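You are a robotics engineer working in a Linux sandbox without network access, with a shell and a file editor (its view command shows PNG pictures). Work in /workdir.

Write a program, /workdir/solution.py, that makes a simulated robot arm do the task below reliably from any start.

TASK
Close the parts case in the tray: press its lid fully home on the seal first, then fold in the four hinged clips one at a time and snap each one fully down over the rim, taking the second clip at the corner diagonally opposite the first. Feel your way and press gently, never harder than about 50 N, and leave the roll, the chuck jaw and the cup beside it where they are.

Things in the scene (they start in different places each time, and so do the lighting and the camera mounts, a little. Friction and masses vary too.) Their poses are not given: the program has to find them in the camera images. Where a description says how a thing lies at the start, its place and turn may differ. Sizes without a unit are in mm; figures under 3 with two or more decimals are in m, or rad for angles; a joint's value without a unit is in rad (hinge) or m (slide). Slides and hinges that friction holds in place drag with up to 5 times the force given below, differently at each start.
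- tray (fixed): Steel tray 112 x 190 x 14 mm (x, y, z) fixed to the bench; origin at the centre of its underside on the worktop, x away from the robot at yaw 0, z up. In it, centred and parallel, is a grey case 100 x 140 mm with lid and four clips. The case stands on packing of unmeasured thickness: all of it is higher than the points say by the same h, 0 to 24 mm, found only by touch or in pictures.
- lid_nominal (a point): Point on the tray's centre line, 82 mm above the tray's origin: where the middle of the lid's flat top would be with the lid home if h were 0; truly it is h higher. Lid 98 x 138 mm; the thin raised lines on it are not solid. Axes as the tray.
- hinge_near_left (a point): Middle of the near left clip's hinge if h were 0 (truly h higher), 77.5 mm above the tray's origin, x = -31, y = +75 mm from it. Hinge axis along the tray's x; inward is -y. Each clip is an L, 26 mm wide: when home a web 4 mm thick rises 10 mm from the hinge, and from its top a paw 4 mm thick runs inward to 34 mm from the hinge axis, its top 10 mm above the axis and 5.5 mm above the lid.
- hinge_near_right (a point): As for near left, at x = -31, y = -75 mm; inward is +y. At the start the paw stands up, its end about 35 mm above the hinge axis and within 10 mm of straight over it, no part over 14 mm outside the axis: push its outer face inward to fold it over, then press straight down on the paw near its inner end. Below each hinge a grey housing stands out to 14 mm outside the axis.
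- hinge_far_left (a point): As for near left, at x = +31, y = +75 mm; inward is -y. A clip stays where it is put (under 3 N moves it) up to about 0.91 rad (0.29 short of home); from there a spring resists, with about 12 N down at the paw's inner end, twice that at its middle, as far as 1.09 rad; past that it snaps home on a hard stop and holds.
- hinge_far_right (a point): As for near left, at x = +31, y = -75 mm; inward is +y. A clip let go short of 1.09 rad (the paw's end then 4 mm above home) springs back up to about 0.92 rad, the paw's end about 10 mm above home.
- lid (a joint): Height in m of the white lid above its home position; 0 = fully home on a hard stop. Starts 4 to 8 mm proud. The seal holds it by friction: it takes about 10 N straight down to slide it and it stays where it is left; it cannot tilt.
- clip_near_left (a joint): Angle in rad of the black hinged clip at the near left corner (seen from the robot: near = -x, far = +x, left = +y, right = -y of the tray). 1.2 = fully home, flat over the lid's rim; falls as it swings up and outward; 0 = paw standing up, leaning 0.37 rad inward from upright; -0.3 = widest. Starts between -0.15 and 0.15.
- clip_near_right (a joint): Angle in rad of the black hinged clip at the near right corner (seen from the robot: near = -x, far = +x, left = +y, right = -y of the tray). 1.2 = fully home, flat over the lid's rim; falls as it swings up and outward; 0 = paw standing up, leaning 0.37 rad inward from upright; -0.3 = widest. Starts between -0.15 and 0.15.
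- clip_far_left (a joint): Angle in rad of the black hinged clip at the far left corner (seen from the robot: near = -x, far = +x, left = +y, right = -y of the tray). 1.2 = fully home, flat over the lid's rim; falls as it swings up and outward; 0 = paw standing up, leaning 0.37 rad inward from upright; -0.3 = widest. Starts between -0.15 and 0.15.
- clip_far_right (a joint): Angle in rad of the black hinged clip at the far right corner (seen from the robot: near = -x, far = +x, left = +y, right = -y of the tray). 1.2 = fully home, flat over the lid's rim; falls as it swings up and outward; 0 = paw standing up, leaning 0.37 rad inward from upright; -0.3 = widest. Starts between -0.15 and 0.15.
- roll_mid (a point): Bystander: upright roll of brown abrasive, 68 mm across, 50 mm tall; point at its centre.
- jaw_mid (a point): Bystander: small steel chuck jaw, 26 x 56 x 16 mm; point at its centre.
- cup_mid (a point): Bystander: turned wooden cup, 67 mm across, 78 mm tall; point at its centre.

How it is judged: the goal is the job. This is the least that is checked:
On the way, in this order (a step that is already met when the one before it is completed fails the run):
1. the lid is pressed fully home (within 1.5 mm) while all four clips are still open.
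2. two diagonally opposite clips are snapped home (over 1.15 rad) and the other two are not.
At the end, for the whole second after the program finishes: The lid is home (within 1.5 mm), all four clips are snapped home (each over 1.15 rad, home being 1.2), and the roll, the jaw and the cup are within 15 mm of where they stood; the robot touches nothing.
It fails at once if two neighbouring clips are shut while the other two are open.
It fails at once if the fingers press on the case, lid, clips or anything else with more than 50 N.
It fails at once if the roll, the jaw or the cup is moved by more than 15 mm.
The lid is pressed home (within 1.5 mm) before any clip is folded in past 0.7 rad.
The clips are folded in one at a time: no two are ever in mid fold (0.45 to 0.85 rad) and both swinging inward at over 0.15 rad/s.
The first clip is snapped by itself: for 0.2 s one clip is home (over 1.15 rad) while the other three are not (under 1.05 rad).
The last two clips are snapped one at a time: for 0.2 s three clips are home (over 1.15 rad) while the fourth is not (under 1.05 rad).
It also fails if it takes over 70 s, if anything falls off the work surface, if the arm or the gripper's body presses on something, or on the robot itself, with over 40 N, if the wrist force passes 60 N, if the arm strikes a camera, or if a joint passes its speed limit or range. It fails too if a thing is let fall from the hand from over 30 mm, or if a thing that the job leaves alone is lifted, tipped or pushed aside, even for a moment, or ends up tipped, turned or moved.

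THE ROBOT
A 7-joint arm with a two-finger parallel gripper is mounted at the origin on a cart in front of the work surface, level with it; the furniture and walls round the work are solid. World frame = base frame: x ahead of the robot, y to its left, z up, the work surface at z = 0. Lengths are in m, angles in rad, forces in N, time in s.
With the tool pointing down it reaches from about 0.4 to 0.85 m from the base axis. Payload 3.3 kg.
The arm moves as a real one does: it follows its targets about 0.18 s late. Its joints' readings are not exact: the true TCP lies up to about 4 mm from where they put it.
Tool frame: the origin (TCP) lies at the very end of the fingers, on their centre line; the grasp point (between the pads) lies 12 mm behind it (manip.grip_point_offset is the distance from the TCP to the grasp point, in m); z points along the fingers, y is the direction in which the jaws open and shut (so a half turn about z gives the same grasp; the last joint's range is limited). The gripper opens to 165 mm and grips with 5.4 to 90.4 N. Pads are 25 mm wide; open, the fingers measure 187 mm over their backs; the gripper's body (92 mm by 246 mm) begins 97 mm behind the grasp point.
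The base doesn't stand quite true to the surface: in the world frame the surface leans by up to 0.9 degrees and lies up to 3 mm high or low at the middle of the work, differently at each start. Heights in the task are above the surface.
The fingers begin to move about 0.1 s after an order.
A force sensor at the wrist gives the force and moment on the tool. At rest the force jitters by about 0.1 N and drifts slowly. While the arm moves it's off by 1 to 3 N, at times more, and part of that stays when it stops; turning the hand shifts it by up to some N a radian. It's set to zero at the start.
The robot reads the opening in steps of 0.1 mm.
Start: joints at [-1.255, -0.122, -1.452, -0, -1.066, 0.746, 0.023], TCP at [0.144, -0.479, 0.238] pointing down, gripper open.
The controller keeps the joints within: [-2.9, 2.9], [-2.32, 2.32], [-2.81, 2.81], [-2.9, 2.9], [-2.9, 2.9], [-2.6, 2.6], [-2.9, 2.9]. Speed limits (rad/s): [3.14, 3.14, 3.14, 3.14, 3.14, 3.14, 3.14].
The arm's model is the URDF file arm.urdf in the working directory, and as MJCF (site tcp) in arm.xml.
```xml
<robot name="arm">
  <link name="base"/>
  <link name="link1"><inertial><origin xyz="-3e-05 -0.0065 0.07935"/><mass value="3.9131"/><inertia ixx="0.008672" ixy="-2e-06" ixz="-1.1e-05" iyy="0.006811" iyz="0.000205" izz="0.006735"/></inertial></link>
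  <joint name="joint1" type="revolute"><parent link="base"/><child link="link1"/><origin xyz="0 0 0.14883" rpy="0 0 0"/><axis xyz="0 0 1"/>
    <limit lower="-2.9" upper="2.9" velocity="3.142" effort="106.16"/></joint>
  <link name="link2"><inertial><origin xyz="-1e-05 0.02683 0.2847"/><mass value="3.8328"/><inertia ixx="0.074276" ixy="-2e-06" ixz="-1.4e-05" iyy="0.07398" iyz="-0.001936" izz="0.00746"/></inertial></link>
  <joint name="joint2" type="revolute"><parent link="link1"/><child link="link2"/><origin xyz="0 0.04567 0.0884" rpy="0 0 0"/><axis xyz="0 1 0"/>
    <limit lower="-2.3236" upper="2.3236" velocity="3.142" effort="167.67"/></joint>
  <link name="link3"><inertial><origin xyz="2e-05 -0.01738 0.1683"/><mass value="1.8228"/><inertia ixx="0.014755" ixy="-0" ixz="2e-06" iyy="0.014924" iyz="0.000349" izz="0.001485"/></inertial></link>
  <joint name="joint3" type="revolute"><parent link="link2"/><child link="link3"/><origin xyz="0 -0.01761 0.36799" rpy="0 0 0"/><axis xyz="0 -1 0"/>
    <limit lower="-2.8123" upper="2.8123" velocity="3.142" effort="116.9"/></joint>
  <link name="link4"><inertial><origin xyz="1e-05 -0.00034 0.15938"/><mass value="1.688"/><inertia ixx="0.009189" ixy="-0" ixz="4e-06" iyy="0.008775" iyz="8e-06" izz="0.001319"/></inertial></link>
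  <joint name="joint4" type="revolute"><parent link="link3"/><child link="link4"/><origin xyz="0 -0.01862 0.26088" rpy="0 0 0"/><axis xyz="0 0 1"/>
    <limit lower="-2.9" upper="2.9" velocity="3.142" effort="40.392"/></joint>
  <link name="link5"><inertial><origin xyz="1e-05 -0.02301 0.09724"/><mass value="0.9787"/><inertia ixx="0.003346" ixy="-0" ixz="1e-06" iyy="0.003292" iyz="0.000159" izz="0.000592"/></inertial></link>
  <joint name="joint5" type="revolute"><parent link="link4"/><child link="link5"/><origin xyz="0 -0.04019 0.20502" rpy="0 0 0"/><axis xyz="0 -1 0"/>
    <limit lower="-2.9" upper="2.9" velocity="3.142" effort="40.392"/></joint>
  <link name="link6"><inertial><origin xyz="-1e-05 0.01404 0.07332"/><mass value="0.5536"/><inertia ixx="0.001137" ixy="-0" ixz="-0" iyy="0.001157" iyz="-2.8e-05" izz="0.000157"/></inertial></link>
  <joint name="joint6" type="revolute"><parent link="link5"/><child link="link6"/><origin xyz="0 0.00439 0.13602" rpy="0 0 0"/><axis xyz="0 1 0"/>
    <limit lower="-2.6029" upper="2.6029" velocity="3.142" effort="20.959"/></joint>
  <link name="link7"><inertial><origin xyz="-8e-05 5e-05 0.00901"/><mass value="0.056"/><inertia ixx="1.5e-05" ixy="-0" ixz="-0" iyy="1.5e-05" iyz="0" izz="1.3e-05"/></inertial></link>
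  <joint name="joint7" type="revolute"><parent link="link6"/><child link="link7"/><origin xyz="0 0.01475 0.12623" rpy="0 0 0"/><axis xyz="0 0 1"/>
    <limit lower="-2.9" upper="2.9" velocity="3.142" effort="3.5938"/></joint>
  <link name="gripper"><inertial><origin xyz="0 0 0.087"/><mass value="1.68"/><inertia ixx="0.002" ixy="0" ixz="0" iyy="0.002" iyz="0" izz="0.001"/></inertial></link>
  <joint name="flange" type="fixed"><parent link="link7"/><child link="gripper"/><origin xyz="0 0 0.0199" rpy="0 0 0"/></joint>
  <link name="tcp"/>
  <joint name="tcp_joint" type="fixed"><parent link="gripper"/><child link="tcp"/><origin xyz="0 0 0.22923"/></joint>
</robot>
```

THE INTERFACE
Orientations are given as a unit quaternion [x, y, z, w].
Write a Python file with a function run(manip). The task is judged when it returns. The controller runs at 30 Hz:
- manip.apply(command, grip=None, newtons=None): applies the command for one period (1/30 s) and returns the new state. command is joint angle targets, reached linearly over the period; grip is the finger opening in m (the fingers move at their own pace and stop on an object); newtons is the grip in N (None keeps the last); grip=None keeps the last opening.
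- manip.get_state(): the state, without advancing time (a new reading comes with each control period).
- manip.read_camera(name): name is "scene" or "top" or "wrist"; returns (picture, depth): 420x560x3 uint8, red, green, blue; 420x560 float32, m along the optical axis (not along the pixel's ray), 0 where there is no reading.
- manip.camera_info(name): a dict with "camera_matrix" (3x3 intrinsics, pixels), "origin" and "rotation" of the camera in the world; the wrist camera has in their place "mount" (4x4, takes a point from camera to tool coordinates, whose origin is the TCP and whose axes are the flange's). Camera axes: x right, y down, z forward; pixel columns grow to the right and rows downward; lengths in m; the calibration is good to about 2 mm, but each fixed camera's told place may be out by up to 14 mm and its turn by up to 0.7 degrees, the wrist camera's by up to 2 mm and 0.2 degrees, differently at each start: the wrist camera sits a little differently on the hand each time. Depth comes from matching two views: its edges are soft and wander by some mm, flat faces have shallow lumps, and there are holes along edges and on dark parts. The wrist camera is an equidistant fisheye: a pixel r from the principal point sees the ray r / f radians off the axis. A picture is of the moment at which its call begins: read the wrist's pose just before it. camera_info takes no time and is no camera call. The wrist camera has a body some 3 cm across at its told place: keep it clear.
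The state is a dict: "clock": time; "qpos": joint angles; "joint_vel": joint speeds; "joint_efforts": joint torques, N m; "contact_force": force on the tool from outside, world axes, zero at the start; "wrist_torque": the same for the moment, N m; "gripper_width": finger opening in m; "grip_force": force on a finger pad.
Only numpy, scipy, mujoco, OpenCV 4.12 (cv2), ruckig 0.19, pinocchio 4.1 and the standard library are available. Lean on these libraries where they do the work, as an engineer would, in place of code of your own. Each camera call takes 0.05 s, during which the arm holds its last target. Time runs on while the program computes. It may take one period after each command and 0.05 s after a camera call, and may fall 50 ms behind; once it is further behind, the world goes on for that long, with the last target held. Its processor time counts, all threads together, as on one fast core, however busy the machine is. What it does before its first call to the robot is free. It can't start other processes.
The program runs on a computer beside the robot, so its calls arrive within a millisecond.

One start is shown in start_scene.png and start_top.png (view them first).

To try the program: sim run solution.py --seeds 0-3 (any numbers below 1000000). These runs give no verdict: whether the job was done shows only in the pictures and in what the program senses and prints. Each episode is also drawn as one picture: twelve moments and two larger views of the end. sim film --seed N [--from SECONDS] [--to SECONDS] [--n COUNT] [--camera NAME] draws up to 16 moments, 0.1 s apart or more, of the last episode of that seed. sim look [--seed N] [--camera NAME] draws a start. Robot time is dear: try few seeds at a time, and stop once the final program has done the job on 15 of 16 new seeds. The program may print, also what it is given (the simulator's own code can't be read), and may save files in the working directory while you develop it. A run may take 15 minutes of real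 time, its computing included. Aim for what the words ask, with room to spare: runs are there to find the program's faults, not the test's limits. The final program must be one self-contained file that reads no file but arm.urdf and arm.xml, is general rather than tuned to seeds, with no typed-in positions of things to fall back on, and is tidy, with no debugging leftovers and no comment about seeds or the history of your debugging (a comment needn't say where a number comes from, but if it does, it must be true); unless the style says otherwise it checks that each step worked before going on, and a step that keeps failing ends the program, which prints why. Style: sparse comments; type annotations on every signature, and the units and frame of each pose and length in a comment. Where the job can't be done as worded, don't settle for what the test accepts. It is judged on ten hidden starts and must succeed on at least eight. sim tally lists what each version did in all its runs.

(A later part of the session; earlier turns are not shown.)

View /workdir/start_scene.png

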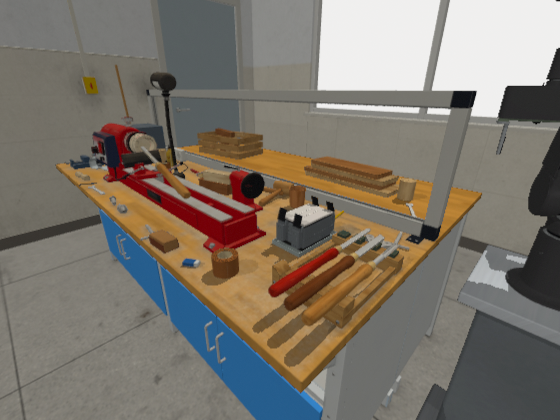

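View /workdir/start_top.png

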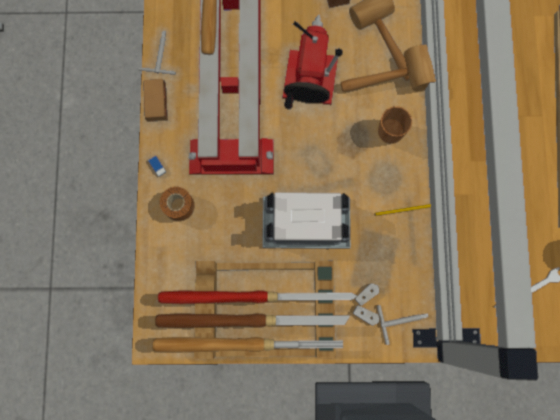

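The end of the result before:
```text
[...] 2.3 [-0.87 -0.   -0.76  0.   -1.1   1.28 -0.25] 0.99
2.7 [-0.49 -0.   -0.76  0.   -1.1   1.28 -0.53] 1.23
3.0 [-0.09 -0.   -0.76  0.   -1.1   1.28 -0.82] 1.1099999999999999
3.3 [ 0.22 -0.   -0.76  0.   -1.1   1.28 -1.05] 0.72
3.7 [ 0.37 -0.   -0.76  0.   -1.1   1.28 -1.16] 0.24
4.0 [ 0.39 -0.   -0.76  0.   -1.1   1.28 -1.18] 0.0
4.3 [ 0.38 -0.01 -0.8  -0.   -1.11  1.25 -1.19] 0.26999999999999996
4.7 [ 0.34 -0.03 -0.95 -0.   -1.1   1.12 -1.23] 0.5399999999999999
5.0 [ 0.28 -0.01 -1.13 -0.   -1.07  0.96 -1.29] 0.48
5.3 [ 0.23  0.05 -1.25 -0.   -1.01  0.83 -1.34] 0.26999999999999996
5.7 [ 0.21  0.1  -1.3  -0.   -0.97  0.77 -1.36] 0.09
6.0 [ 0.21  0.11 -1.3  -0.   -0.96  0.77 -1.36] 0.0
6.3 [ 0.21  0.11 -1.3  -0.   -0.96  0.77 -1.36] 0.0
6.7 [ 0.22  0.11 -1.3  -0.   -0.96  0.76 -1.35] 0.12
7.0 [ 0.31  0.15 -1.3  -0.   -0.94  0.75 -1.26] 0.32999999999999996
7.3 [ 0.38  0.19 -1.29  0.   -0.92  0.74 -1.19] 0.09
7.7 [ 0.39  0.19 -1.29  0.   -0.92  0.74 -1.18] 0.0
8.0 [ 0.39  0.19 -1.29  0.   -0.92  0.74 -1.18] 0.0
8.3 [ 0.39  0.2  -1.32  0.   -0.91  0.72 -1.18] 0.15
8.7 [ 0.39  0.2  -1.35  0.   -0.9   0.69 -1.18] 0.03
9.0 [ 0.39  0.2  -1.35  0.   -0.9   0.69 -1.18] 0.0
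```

```bash
cd /workdir; sim run dev/e1.py --seeds 0-2; ls pics; cat > dev/plot.py <<'E'
import numpy as np, cv2
def plot(series,w=640,h=360,title=''):
    im=np.full((h,w,3),255,np.uint8); X=np.concatenate([s[0] for s in series]); Y=np.concatenate([s[1] for s in series])
    x0,x1,y0,y1=X.min(),X.max(),Y.min(),Y.max()
    fx=lambda x:50+(x-x0)/(x1-x0)*(w-60); fy=lambda y:h-25-(y-y0)/(y1-y0)*(h-45)
    for t in np.linspace(0,1,7):
        x=x0+t*(x1-x0); y=y0+t*(y1-y0)
        cv2.line(im,(int(fx(x)),20),(int(fx(x)),h-25),(225,)*3); cv2.line(im,(50,int(fy(y))),(w-10,int(fy(y))),(225,)*3)
        cv2.putText(im,'%.1f'%x,(int(fx(x))-20,h-8),0,.4,(0,0,0)); cv2.putText(im,'%.1f'%y,(2,int(fy(y))+4),0,.4,(0,0,0))
    for s,c in zip(series,[(255,0,0),(0,0,255),(0,150,0),(0,0,0)]):
        cv2.polylines(im,[np.c_[fx(s[0]),fy(s[1])].astype(np.int32)],False,c,1,cv2.LINE_AA)
    cv2.putText(im,title,(60,14),0,.5,(0,0,0)); return im
E
cat > dev/v1.py <<'E'
import sys; sys.path.insert(0,'dev')
from plot import *; import pickle,glob
rows=[];ws=[]
for f in sorted(glob.glob('dev/e1_*.pkl')):
    d=pickle.load(open(f,'rb')); L=d['log']; L=L[(L[:,0]>9)&(L[:,0]<L[-1,0]-.9)]
    rows.append(np.hstack([plot([(L[:,0],L[:,7+i]) for i in range(3)]),plot([(L[:,3]*1e3,L[:,9]),(L[:,6]*1e3,L[:,9])],title='F vs cmd(blue), meas(red)'),plot([(L[:,0],(L[:,4+i]-L[:,1+i])*1e3) for i in range(3)])]))
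    dep=d['w'][0][1][1]; c=cv2.applyColorMap(np.clip((dep-.2)/.25*255,0,255).astype(np.uint8),cv2.COLORMAP_JET); c[dep==0]=0
    ws.append(np.hstack([d['w'][0][1][0][...,::-1],c,d['w'][1][1][0][...,::-1]]))
cv2.imwrite('dev/p.png',np.vstack(rows));cv2.imwrite('dev/w.png',np.vstack(ws))
E
python3 dev/v1.py
```

View /workdir/dev/p.png

View /workdir/dev/w.png

```text
seed 0: ran (29.62 s)
  peaks (forces smoothed over 0.04 s; joint_speed as a share of its limit): {'wrist_N': 39.68, 'joint_speed': 0.39}
  printed:
    [0.58473839 0.20177299 0.11068895] 2 1.8658241279757437
seed 1: ran (23.72 s)
  peaks (forces smoothed over 0.04 s; joint_speed as a share of its limit): {'wrist_N': 39.96, 'joint_speed': 0.4}
  printed:
    [0.58235169 0.24763654 0.10159102] 2 1.8626593039960535
seed 2: ran (28.55 s)
  peaks (forces smoothed over 0.04 s; joint_speed as a share of its limit): {'wrist_N': 40.12, 'joint_speed': 0.39}
  printed:
    [0.59398445 0.20467504 0.09500843] 2 1.867395298743428
seed 0 drawn, picture: /workdir/pics/film_7_0.png
seed 1 drawn, picture: /workdir/pics/film_7_1.png
seed 2 drawn, picture: /workdir/pics/film_7_2.png
3 run
film_7_0.png
film_7_1.png
film_7_2.png
look_1.png
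look_2.png
look_3.png
```

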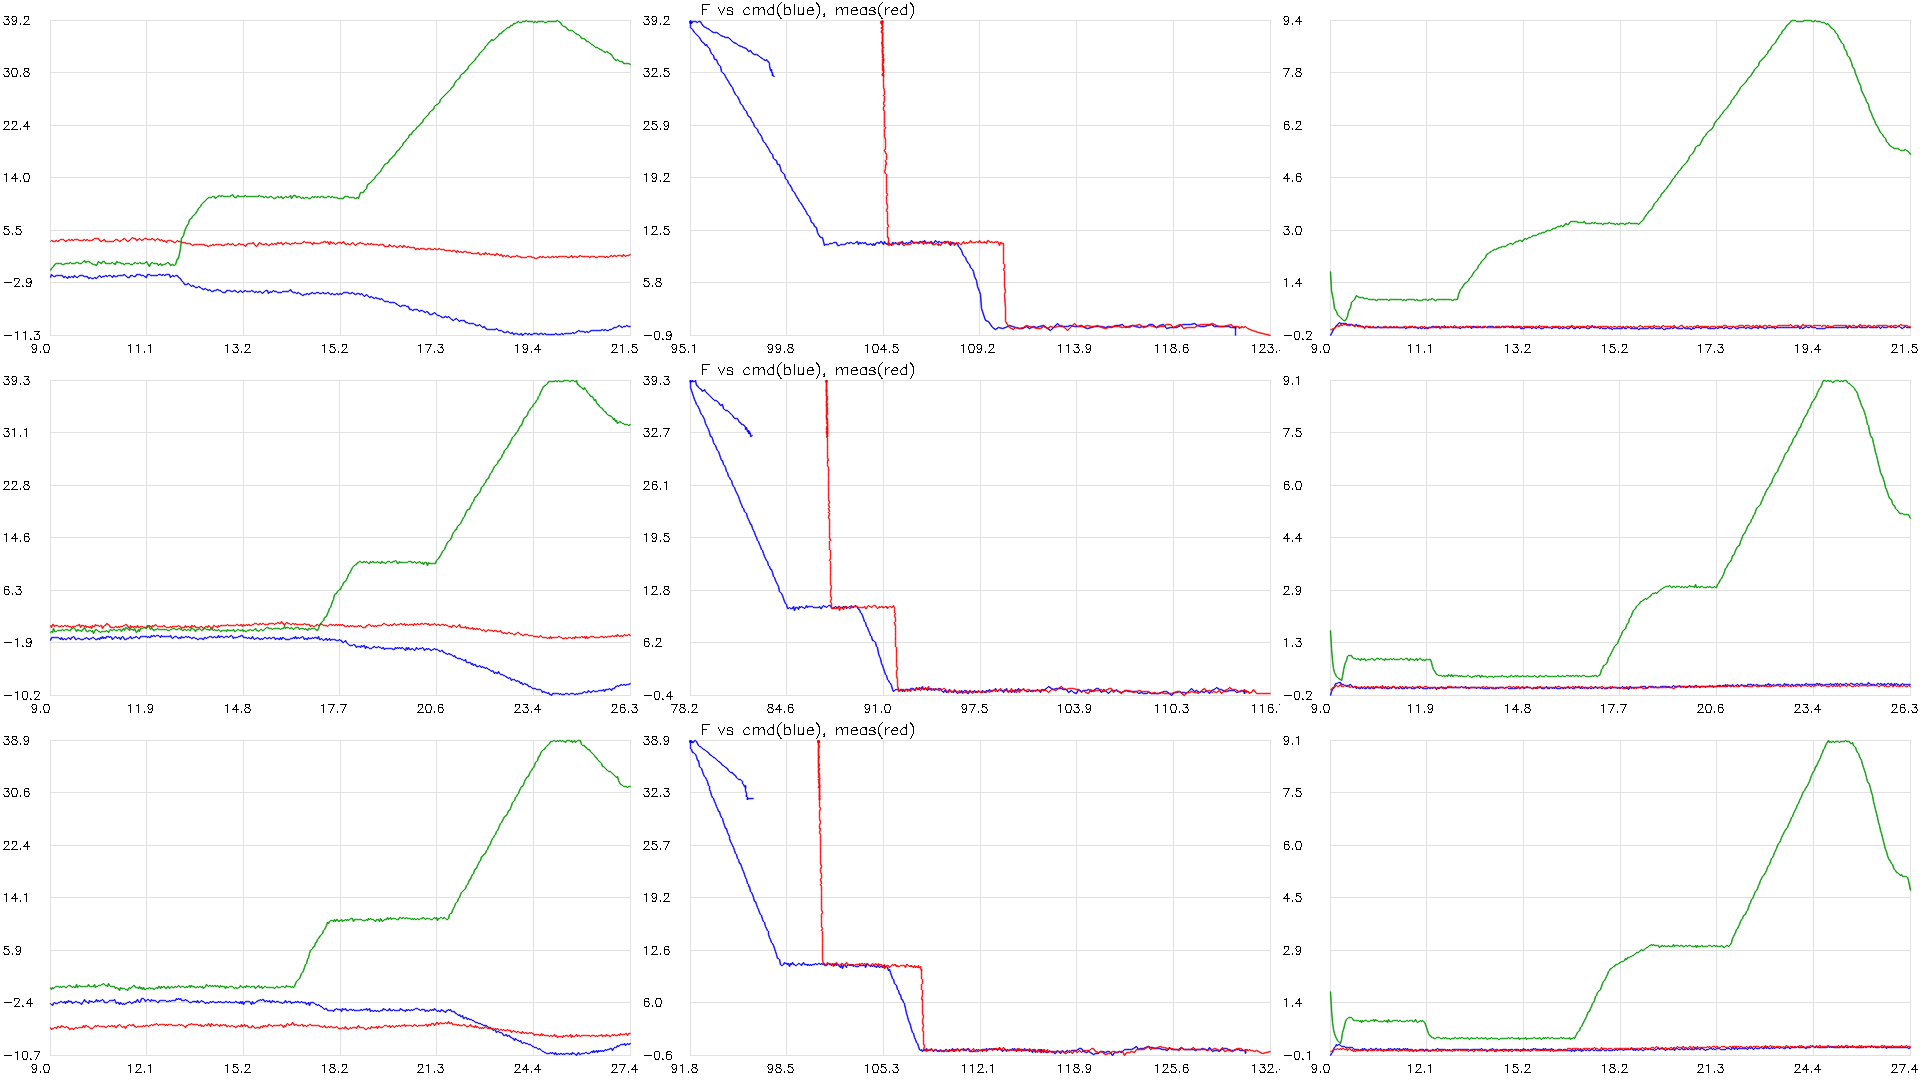

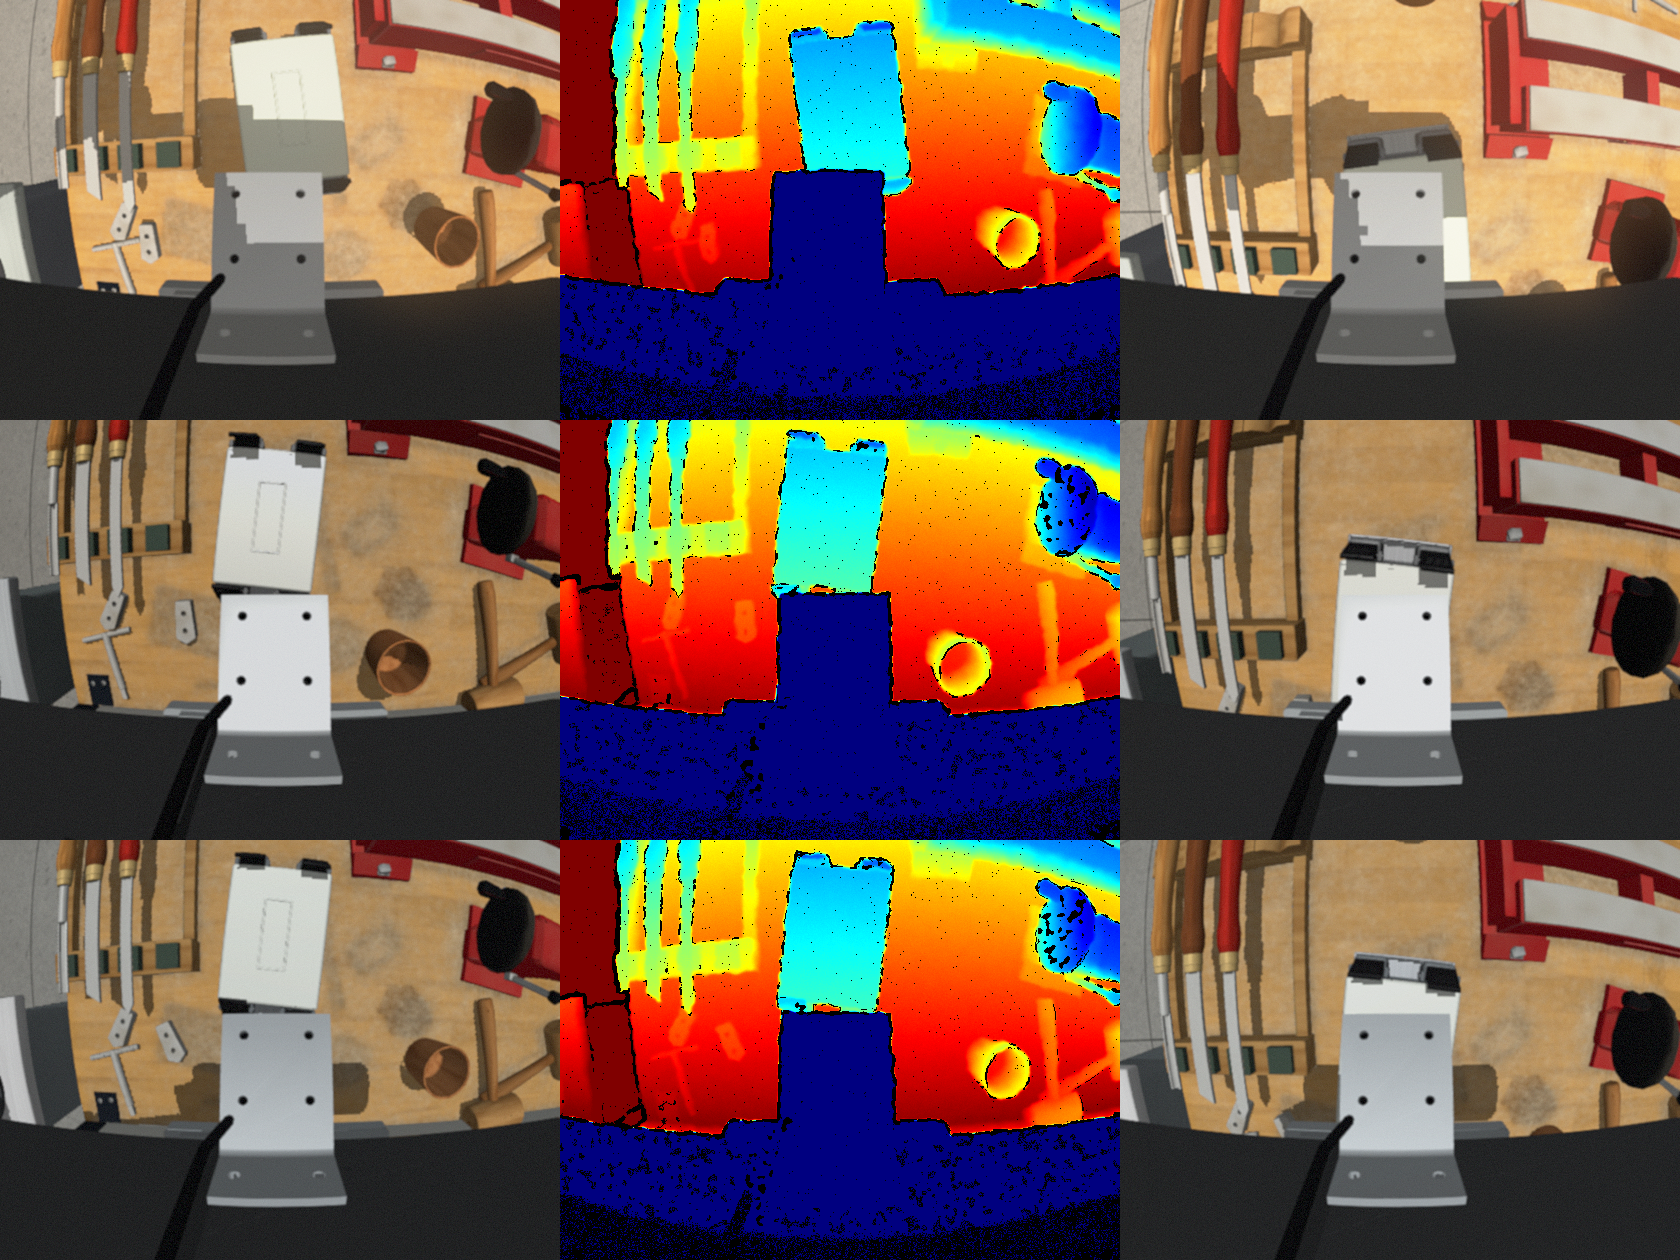

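```bash
cd /workdir; cat > solution.py <<'E'
"""Close the parts case: press the lid home, then fold and snap the four clips.

The shut fingers, pointing down, are the only tool. The cameras give the lid's
place and turn; heights are found, and every step is checked, by touch.
Units are m, rad, N and s; positions are in the world frame unless noted.
"""
from __future__ import annotations

from collections import deque
from dataclasses import dataclass
from typing import Any, Callable

import cv2
import mujoco
import numpy as np
from scipy.optimize import least_squares
from scipy.spatial.transform import Rotation

DT = 1 / 30  # s
UP = np.array([0.0, 0.0, 1.0])
ATTEMPTS = 2

# The case: m, in the tray's axes, from the middle of the lid's top.
LID_HALF = np.array([0.049, 0.069])
HINGE_X, HINGE_Y = 0.031, 0.075
PAW_HOME = 0.0055  # top of a snapped paw, above the lid at home
CLIPS = (("near left", -1, 1), ("far right", 1, -1),
         ("near right", -1, -1), ("far left", 1, 1))  # name, sign of x, sign of y
LID_HEIGHTS = (0.06, 0.14)  # m, world z of the lid's top, camera errors included

# TCP heights, m above the lid's top.
LOOK_HEIGHT = 0.11
CLEAR_HEIGHT = 0.045  # passes over standing clips
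FOLD_HEIGHT = 0.0175  # folds a paw to just short of its spring
# TCP offsets, m inward from a hinge axis.
FOLD_START = -0.030
PRESS_POINT = 0.031

LOOK_SETBACK = 0.125  # m, TCP short of the lid along the tray's x: hand hides nothing
TRANSIT_MARGIN = 0.08  # m, TCP above the tallest thing on the way
MIN_LID_SLIDE = 0.0025  # m
PAW_TOLERANCE = 0.0025  # m

TOUCH_FORCE = 4.0  # N
BUMP_FORCE = 15.0  # N
FOLD_FORCE = 28.0  # N
PRESS_FORCES = (26.0, 42.0)  # N; the second only if the first was not enough
PRESS_SPEED = 0.012  # m/s
PRESS_GAIN = 0.0007  # m/s per N


class StepFailed(Exception):
    """A step did not do what it should; the message says why."""


def turn(yaw: float) -> np.ndarray:
    """Rotation by yaw (rad) about world z."""
    return Rotation.from_euler("z", yaw).as_matrix()


def wrap(angle: float, period: float = 2 * np.pi) -> float:
    return (angle + period / 2) % period - period / 2


@dataclass
class Lid:
    centre: np.ndarray  # m, world: middle of the lid's top
    yaw: float  # rad, from world x to the tray's x

    def point(self, x: float, y: float, z: float) -> np.ndarray:
        """World position (m) of an offset (m, tray axes) from the centre."""
        return self.centre + turn(self.yaw) @ np.array([x, y, z])


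@dataclass
class View:
    picture: np.ndarray
    origin: np.ndarray  # m, world
    rays: np.ndarray  # per pixel, world axes, unit length along the optical axis
    points: np.ndarray  # per pixel, m, world; NaN where there is no depth


class Arm:
    """Cartesian motion with the fingers shut and pointing down."""

    def __init__(self, manip: Any) -> None:
        self.model = mujoco.MjModel.from_xml_path("arm.xml")
        self.data = mujoco.MjData(self.model)
        self.manip = manip
        self.state = manip.get_state()
        self.joints = np.array(self.state["qpos"])  # rad, commanded
        self.target, rotation = self.forward(self.joints)  # m, world: commanded TCP
        # rad, from world x to the tool's -x, the side that carries the camera
        self.yaw = float(np.arctan2(-rotation[1, 0], -rotation[0, 0]))
        self.bias = np.zeros(3)  # N, world: the force reading when touching nothing

    def forward(self, joints: np.ndarray) -> tuple[np.ndarray, np.ndarray]:
        """TCP position (m) and rotation in the world."""
        self.data.qpos[:] = joints
        mujoco.mj_kinematics(self.model, self.data)
        site = self.data.site("tcp")
        return site.xpos.copy(), site.xmat.reshape(3, 3).copy()

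    def inverse(self, position: np.ndarray, yaw: float) -> np.ndarray:
        """Joints near the last command that put the TCP at position (m, world)."""
        goal = turn(yaw) @ np.diag([-1.0, 1.0, -1.0])
        joints, jacobian = self.joints.copy(), np.zeros((6, 7))
        low, high = self.model.jnt_range.T
        for _ in range(10):
            at, rotation = self.forward(joints)
            error = np.r_[position - at, Rotation.from_matrix(goal @ rotation.T).as_rotvec()]
            if np.abs(error).max() < 1e-6 and np.all((joints > low + 0.05) & (joints < high - 0.05)):
                return joints
            mujoco.mj_comPos(self.model, self.data)
            mujoco.mj_jacSite(self.model, self.data, jacobian[:3], jacobian[3:],
                              self.model.site("tcp").id)
            joints += np.linalg.lstsq(jacobian, error, rcond=None)[0]
        raise StepFailed(f"the arm cannot reach {position.round(3)}")

    def tcp(self) -> np.ndarray:
        """Measured TCP position, m, world."""
        return self.forward(self.state["qpos"])[0]

    def force(self) -> np.ndarray:
        """Contact force, N, world axes."""
        return np.asarray(self.state["contact_force"]) - self.bias

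    def step(self, position: np.ndarray, yaw: float) -> None:
        """Command a TCP position (m, world) and yaw (rad) for one period."""
        self.joints = self.inverse(position, yaw)
        self.target, self.yaw = position, yaw
        self.state = self.manip.apply(self.joints, grip=0.0, newtons=60.0)

    def settle(self, seconds: float = 0.35) -> np.ndarray:
        """Hold still; return the mean of the last force readings (N, world)."""
        readings = []
        for _ in range(round(seconds / DT)):
            self.step(self.target, self.yaw)
            readings.append(self.force())
        return np.mean(readings[-4:], axis=0)

    def tare(self) -> None:
        self.bias = self.bias + self.settle()

    def follow(self, path: Callable[[float], np.ndarray], yaw: float, seconds: float,
               limit: float) -> None:
        """Run along path (0..1 -> TCP, m, world), giving up at a force over limit (N)."""
        first_yaw, count = self.yaw, int(np.ceil(seconds / DT))
        for u in np.arange(1, count + 1) / count:
            s = u ** 3 * (10 - 15 * u + 6 * u * u)
            self.step(path(s), first_yaw + s * (yaw - first_yaw))
            force = np.linalg.norm(self.force())
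            if force > limit:
                self.back_off()
                raise StepFailed(f"met {force:.0f} N of resistance at {self.tcp().round(3)}")

    def back_off(self) -> None:
        """Pull the command back to where the hand is, which unloads a contact."""
        start, end = self.target, self.tcp()
        for s in (1 / 3, 2 / 3, 1.0):
            self.step(start + s * (end - start), self.yaw)
        self.settle()

    def move(self, goal: np.ndarray, speed: float, yaw: float | None = None,
             limit: float = BUMP_FORCE) -> None:
        """Straight line to goal (m, world) at a mean speed (m/s) of at most speed."""
        start, yaw = self.target, self.yaw if yaw is None else yaw
        seconds = max(0.6, np.linalg.norm(goal - start) / speed, abs(yaw - self.yaw))
        self.follow(lambda s: start + s * (goal - start), yaw, seconds, limit)

    def move_to_height(self, z: float, speed: float, limit: float = BUMP_FORCE) -> None:
        """Straight up or down to world z (m)."""
        self.move(np.r_[self.target[:2], z], speed, limit=limit)

    def swing(self, bearing: float, yaw: float) -> None:
        """Level arc round the base to a world bearing and tool yaw (rad)."""
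        start = self.target
        arc = wrap(bearing - np.arctan2(start[1], start[0]))
        seconds = max(0.6, abs(arc) / 0.65, abs(yaw - self.yaw))
        self.follow(lambda s: turn(s * arc) @ start, yaw, seconds, BUMP_FORCE)

    def press(self, force: float, floor: float) -> tuple[float, float]:
        """Feed down until the fingers stand still under force (N), not below floor.

        Returns the heights of first touch and of the stop (m, world z, as is floor).
        """
        touch = None
        heights: deque[float] = deque(maxlen=8)
        deadline = self.state["clock"] + 8.0
        while self.state["clock"] < deadline:
            load, z = np.linalg.norm(self.force()), float(self.tcp()[2])
            if z < floor:
                raise StepFailed("found no stop under the fingers")
            if touch is None and self.force()[2] > TOUCH_FORCE:
                touch = z
            if touch is not None and load > 0.8 * force:
                heights.append(z)
                if len(heights) == heights.maxlen and np.ptp(heights) < 0.0002:
                    return touch, z
            else:
                heights.clear()
            speed = np.clip(PRESS_GAIN * (force - load), -PRESS_SPEED, PRESS_SPEED)
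            self.step(self.target - UP * speed * DT, self.yaw)
        raise StepFailed("the press never came to rest")

    def rise(self, z: float, speed: float = 0.05) -> None:
        """Straight up to world z (m); the fingers may be loaded at the start."""
        self.move_to_height(z, speed, limit=np.inf)


def capture(arm: Arm, name: str) -> View:
    info = arm.manip.camera_info(name)
    position, hand = arm.forward(arm.manip.get_state()["qpos"])
    picture, depth = arm.manip.read_camera(name)
    matrix = np.asarray(info["camera_matrix"])
    rows, columns = np.indices(depth.shape)
    x, y = (columns - matrix[0, 2]) / matrix[0, 0], (rows - matrix[1, 2]) / matrix[1, 1]
    if "mount" in info:
        mount = np.asarray(info["mount"])
        origin, rotation = position + hand @ mount[:3, 3], hand @ mount[:3, :3]
        angle = np.maximum(np.hypot(x, y), 1e-9)
        stretch = np.tan(angle) / angle  # equidistant fisheye to pinhole
        x, y = x * stretch, y * stretch
    else:
        origin = np.asarray(info["origin"])
        rotation = Rotation.from_quat(info["rotation"]).as_matrix()
    rays = np.dstack([x, y, np.ones_like(x)]) @ rotation.T
    points = origin + rays * np.where(depth > 0, depth, np.nan)[..., None]
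    return View(picture, origin, rays, points)


def fit_outline(outline: np.ndarray) -> tuple[np.ndarray, float]:
    """Fit the lid's rectangle to an outline (m, world xy).

    Returns the pose (x, y in m, yaw in rad; world) and the median misfit (m).
    """
    def misfit(pose: np.ndarray) -> np.ndarray:
        local = (outline - pose[:2]) @ turn(pose[2])[:2, :2]
        return (np.abs(local) - LID_HALF).max(axis=1)

    centre, (width, length), degrees = cv2.minAreaRect(outline.astype(np.float32))
    yaw = wrap(np.radians(degrees if width < length else degrees + 90), np.pi)
    fit = least_squares(misfit, [*centre, yaw], loss="soft_l1", f_scale=0.001)
    return fit.x, float(np.median(np.abs(fit.fun)))


def find_lid(view: View, tolerance: float) -> Lid:
    """The pale flat patch whose outline best fits the lid's, to within tolerance (m)."""
    hsv = cv2.cvtColor(cv2.blur(view.picture, (3, 3)), cv2.COLOR_RGB2HSV)
    z = view.points[..., 2]
    pale = hsv[..., 1] < 80
    raised = (pale & (z > LID_HEIGHTS[0]) & (z < LID_HEIGHTS[1])).astype(np.uint8)
    raised = cv2.morphologyEx(raised, cv2.MORPH_CLOSE, np.ones((5, 5), np.uint8))
    count, cores = cv2.connectedComponents(cv2.erode(raised, np.ones((25, 25), np.uint8)))

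    best, least = None, tolerance
    for label in range(1, count):
        core = cores == label
        top = np.nanmedian(z[core])
        bright = hsv[..., 2] > 0.4 * np.median(hsv[..., 2][core])
        # Pixels without depth stay in: the holes lie along the very edges wanted.
        patch = (pale & bright & ~(np.abs(z - top) > 0.025)).astype(np.uint8)
        patch = cv2.morphologyEx(patch, cv2.MORPH_OPEN, np.ones((7, 7), np.uint8))
        patches = cv2.connectedComponents(patch)[1]
        patch = (patches == np.bincount(patches[core]).argmax()).astype(np.uint8)
        contours = cv2.findContours(patch, cv2.RETR_EXTERNAL, cv2.CHAIN_APPROX_NONE)[0]
        columns, rows = max(contours, key=cv2.contourArea)[:, 0].T
        rays = view.rays[rows, columns]
        outline = view.origin[:2] + rays[:, :2] * (top - view.origin[2]) / rays[:, 2:]
        pose, error = fit_outline(outline)
        filled = cv2.contourArea(outline.astype(np.float32)) / (4 * LID_HALF.prod())
        if error < least and 0.75 < filled < 1.25:
            best, least = Lid(np.r_[pose[:2], top], float(pose[2])), error
    if best is None:
        raise StepFailed("nothing in the picture has the lid's outline")
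    return best


def transit_height(view: View, start: np.ndarray, goal: np.ndarray) -> float:
    """World z (m) that clears all that is seen between two TCP positions (m, world)."""
    points = view.points[::2, ::2].reshape(-1, 3)
    points = points[np.isfinite(points[:, 2])]
    radius, bearing = np.hypot(points[:, 0], points[:, 1]), np.arctan2(points[:, 1], points[:, 0])
    radii = [np.hypot(p[0], p[1]) for p in (start, goal)]
    bearings = [np.arctan2(p[1], p[0]) for p in (start, goal)]
    swept = ((radius > min(radii) - 0.15) & (radius < max(radii) + 0.15)
             & (bearing > min(bearings) - 0.35) & (bearing < max(bearings) + 0.35))
    return max(np.percentile(points[swept, 2], 99.5) + TRANSIT_MARGIN, start[2], goal[2])


def look_point(lid: Lid) -> np.ndarray:
    """TCP position (m, world) from which the wrist camera sees the whole lid."""
    return lid.point(-LOOK_SETBACK, 0.0, LOOK_HEIGHT)


def survey(arm: Arm) -> tuple[Lid, float]:
    """The lid's rough pose and a safe transit height (m, world z), from above."""
    view = capture(arm, "top")
    lid = find_lid(view, 0.006)
    return lid, transit_height(view, arm.target, look_point(lid))


def approach(arm: Arm, lid: Lid, height: float) -> None:
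    """Go over the furniture at height (m, world z) and down to the look point."""
    goal = look_point(lid)
    arm.move_to_height(height, 0.18)
    arm.swing(np.arctan2(goal[1], goal[0]), lid.yaw)
    arm.move(goal, 0.16)


def inspect(arm: Arm, rough: Lid) -> Lid:
    """The lid's exact pose, from the wrist camera."""
    arm.settle(0.6)
    lid = find_lid(capture(arm, "wrist"), 0.003)
    if np.linalg.norm(lid.centre - rough.centre) > 0.05:
        raise StepFailed("the top and wrist cameras disagree on where the lid is")
    return lid


def press_lid(arm: Arm, lid: Lid) -> Lid:
    """Press the lid onto its stop; returns its pose with the height as felt."""
    # A quarter turn keeps the hand's long side and its camera off the bench's rail.
    arm.move(lid.point(0.0, 0.0, CLEAR_HEIGHT + 0.01), 0.12, lid.yaw + np.pi / 2)
    arm.move_to_height(lid.centre[2] + 0.012, 0.05)
    arm.tare()
    floor = lid.centre[2] - 0.025
    proud = -np.inf
    for force in PRESS_FORCES:
        touch, stop = arm.press(force, floor)
        proud = max(proud, touch)
        if proud - stop > MIN_LID_SLIDE:
            print(f"lid: slid {1e3 * (proud - stop):.1f} mm to its stop")
            arm.rise(stop + CLEAR_HEIGHT)
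            return Lid(np.r_[lid.centre[:2], stop], lid.yaw)
    raise StepFailed(f"the lid did not slide under {PRESS_FORCES[-1]:.0f} N")


def close_clip(arm: Arm, lid: Lid, name: str, sign_x: int, sign_y: int) -> None:
    """Fold one clip in, snap it down and check that it stays down."""
    def at(inward: float, height: float) -> np.ndarray:
        # m inward from the hinge and above the lid -> m, world
        return lid.point(sign_x * HINGE_X, sign_y * (HINGE_Y - inward), height)

    home = lid.centre[2] + PAW_HOME
    try:
        arm.move(at(FOLD_START, CLEAR_HEIGHT), 0.12)
        arm.move(at(FOLD_START, FOLD_HEIGHT), 0.04)
        arm.tare()
        arm.move(at(PRESS_POINT, FOLD_HEIGHT), 0.035, limit=FOLD_FORCE)
        arm.settle(0.2)
        for force in PRESS_FORCES:
            stop = arm.press(force, lid.centre[2] - 0.004)[1]
            if stop < home + PAW_TOLERANCE:
                break
        if abs(stop - home) > PAW_TOLERANCE:
            raise StepFailed(f"the fingers stopped {1e3 * (stop - home):+.1f} mm from the paw's home")
        # A paw that had not snapped would follow the fingers up and push on them.
        arm.rise(stop + 0.005)
        push = arm.settle(0.4)[2]
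        if push > 1.5 * TOUCH_FORCE:
            raise StepFailed(f"the paw springs back with {push:.0f} N")
        print(f"{name} clip: snapped, {1e3 * (stop - lid.centre[2]):.1f} mm above the lid")
    finally:
        arm.rise(lid.centre[2] + CLEAR_HEIGHT)


def attempt(what: str, action: Callable[..., Any], *arguments: Any, tries: int = ATTEMPTS) -> Any:
    for number in range(1, tries + 1):
        try:
            return action(*arguments)
        except StepFailed as failure:
            print(f"{what}, try {number}: {failure}")
    raise StepFailed(f"could not {what}")


def run(manip: Any) -> None:
    arm = Arm(manip)
    try:
        rough, height = attempt("find the case", survey, arm, tries=4)
        approach(arm, rough, height)
        lid = attempt("locate the lid", inspect, arm, rough, tries=4)
        lid = press_lid(arm, lid)
        for name, sign_x, sign_y in CLIPS:
            attempt(f"close the {name} clip", close_clip, arm, lid, name, sign_x, sign_y)
        arm.rise(lid.centre[2] + LOOK_HEIGHT, 0.1)
        arm.settle()
        print("The case is closed.")
    except StepFailed as failure:
        print(f"Stopped: {failure}")
E
cat > dev/wrap.py <<'E'

import pickle,time
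_run=run
class _M:
    def __init__(s,m): s.m=m; s.log=[]; s.pics=[]
    def get_state(s): return s.m.get_state()
    def camera_info(s,n): return s.m.camera_info(n)
    def read_camera(s,n):
        q=s.m.get_state()['qpos']; r=s.m.read_camera(n); s.pics.append((n,q,r,s.m.camera_info(n))); return r
    def apply(s,q,**k):
        t=s.m.apply(q,**k); s.log.append(np.r_[t['clock'],q,t['qpos'],t['contact_force'],t['wrist_torque']]); return t
_fl=find_lid; _lids=[]
def find_lid(v,t):
    l=_fl(v,t); _lids.append((l.centre,l.yaw)); print('  lid',l.centre.round(4),round(l.yaw,3)); return l
def run(manip):
    m=_M(manip)
    try:
        _run(m)
        a=Arm(m); l=Lid(*_lids[-1]); a.bias=np.array(a.state['contact_force']); a.move(look_point(l),.12,l.yaw); a.settle(.5); m.read_camera('wrist')
    finally: pickle.dump(dict(log=np.array(m.log),pics=m.pics,lids=_lids),open('/workdir/dev/r_%d.pkl'%int(time.time()*1000),'wb'))
E
cat > dev/offv.py <<'E'
import sys,glob,pickle,time; sys.path.insert(0,'.')
from solution import *
import solution
fo=solution.fit_outline
def f2(o):
    r=fo(o); print('    fit',r[0].round(4),round(r[1]*1e3,2),round(cv2.contourArea(o.astype(np.float32))/(4*LID_HALF.prod()),2)); return r
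solution.fit_outline=f2
for f in sorted(glob.glob('dev/c0*')):
    d=pickle.load(open(f,'rb'))
    class M:
        def get_state(s): return d['state']
        def read_camera(s,n): return d[n][0]
        def camera_info(s,n): return d[n][1]
    a=Arm(M()); t=time.time(); print(survey(a),a.yaw,time.time()-t)
E
python3 dev/offv.py
```

View /workdir/pics/film_7_0.png

```text
    fit [0.5843 0.2241 0.0421] 1.6 0.93
(Lid(centre=array([0.58433185, 0.22412714, 0.10376786]), yaw=0.042115195030260656), np.float64(0.5282177598243313)) -1.275944808540709 0.027976512908935547
    fit [0.5827 0.2504 0.1194] 1.46 0.93
(Lid(centre=array([0.58274516, 0.2504181 , 0.10282103]), yaw=0.11935168476410345), np.float64(0.5177633031269202)) -1.2789333495937398 0.020578622817993164
    fit [ 0.5942  0.2045 -0.0918] 1.54 0.95
(Lid(centre=array([0.59416642, 0.20447128, 0.09616646]), yaw=-0.09184875428572872), np.float64(0.5241122723827868)) -1.2741973548463652 0.014676570892333984
    fit [ 0.5851  0.2014 -0.2068] 2.79 0.9
(Lid(centre=array([0.58505218, 0.20137904, 0.11114116]), yaw=-0.20678645950929173), np.float64(0.5277692183840123)) -1.2757685256140496 0.015554666519165039
```

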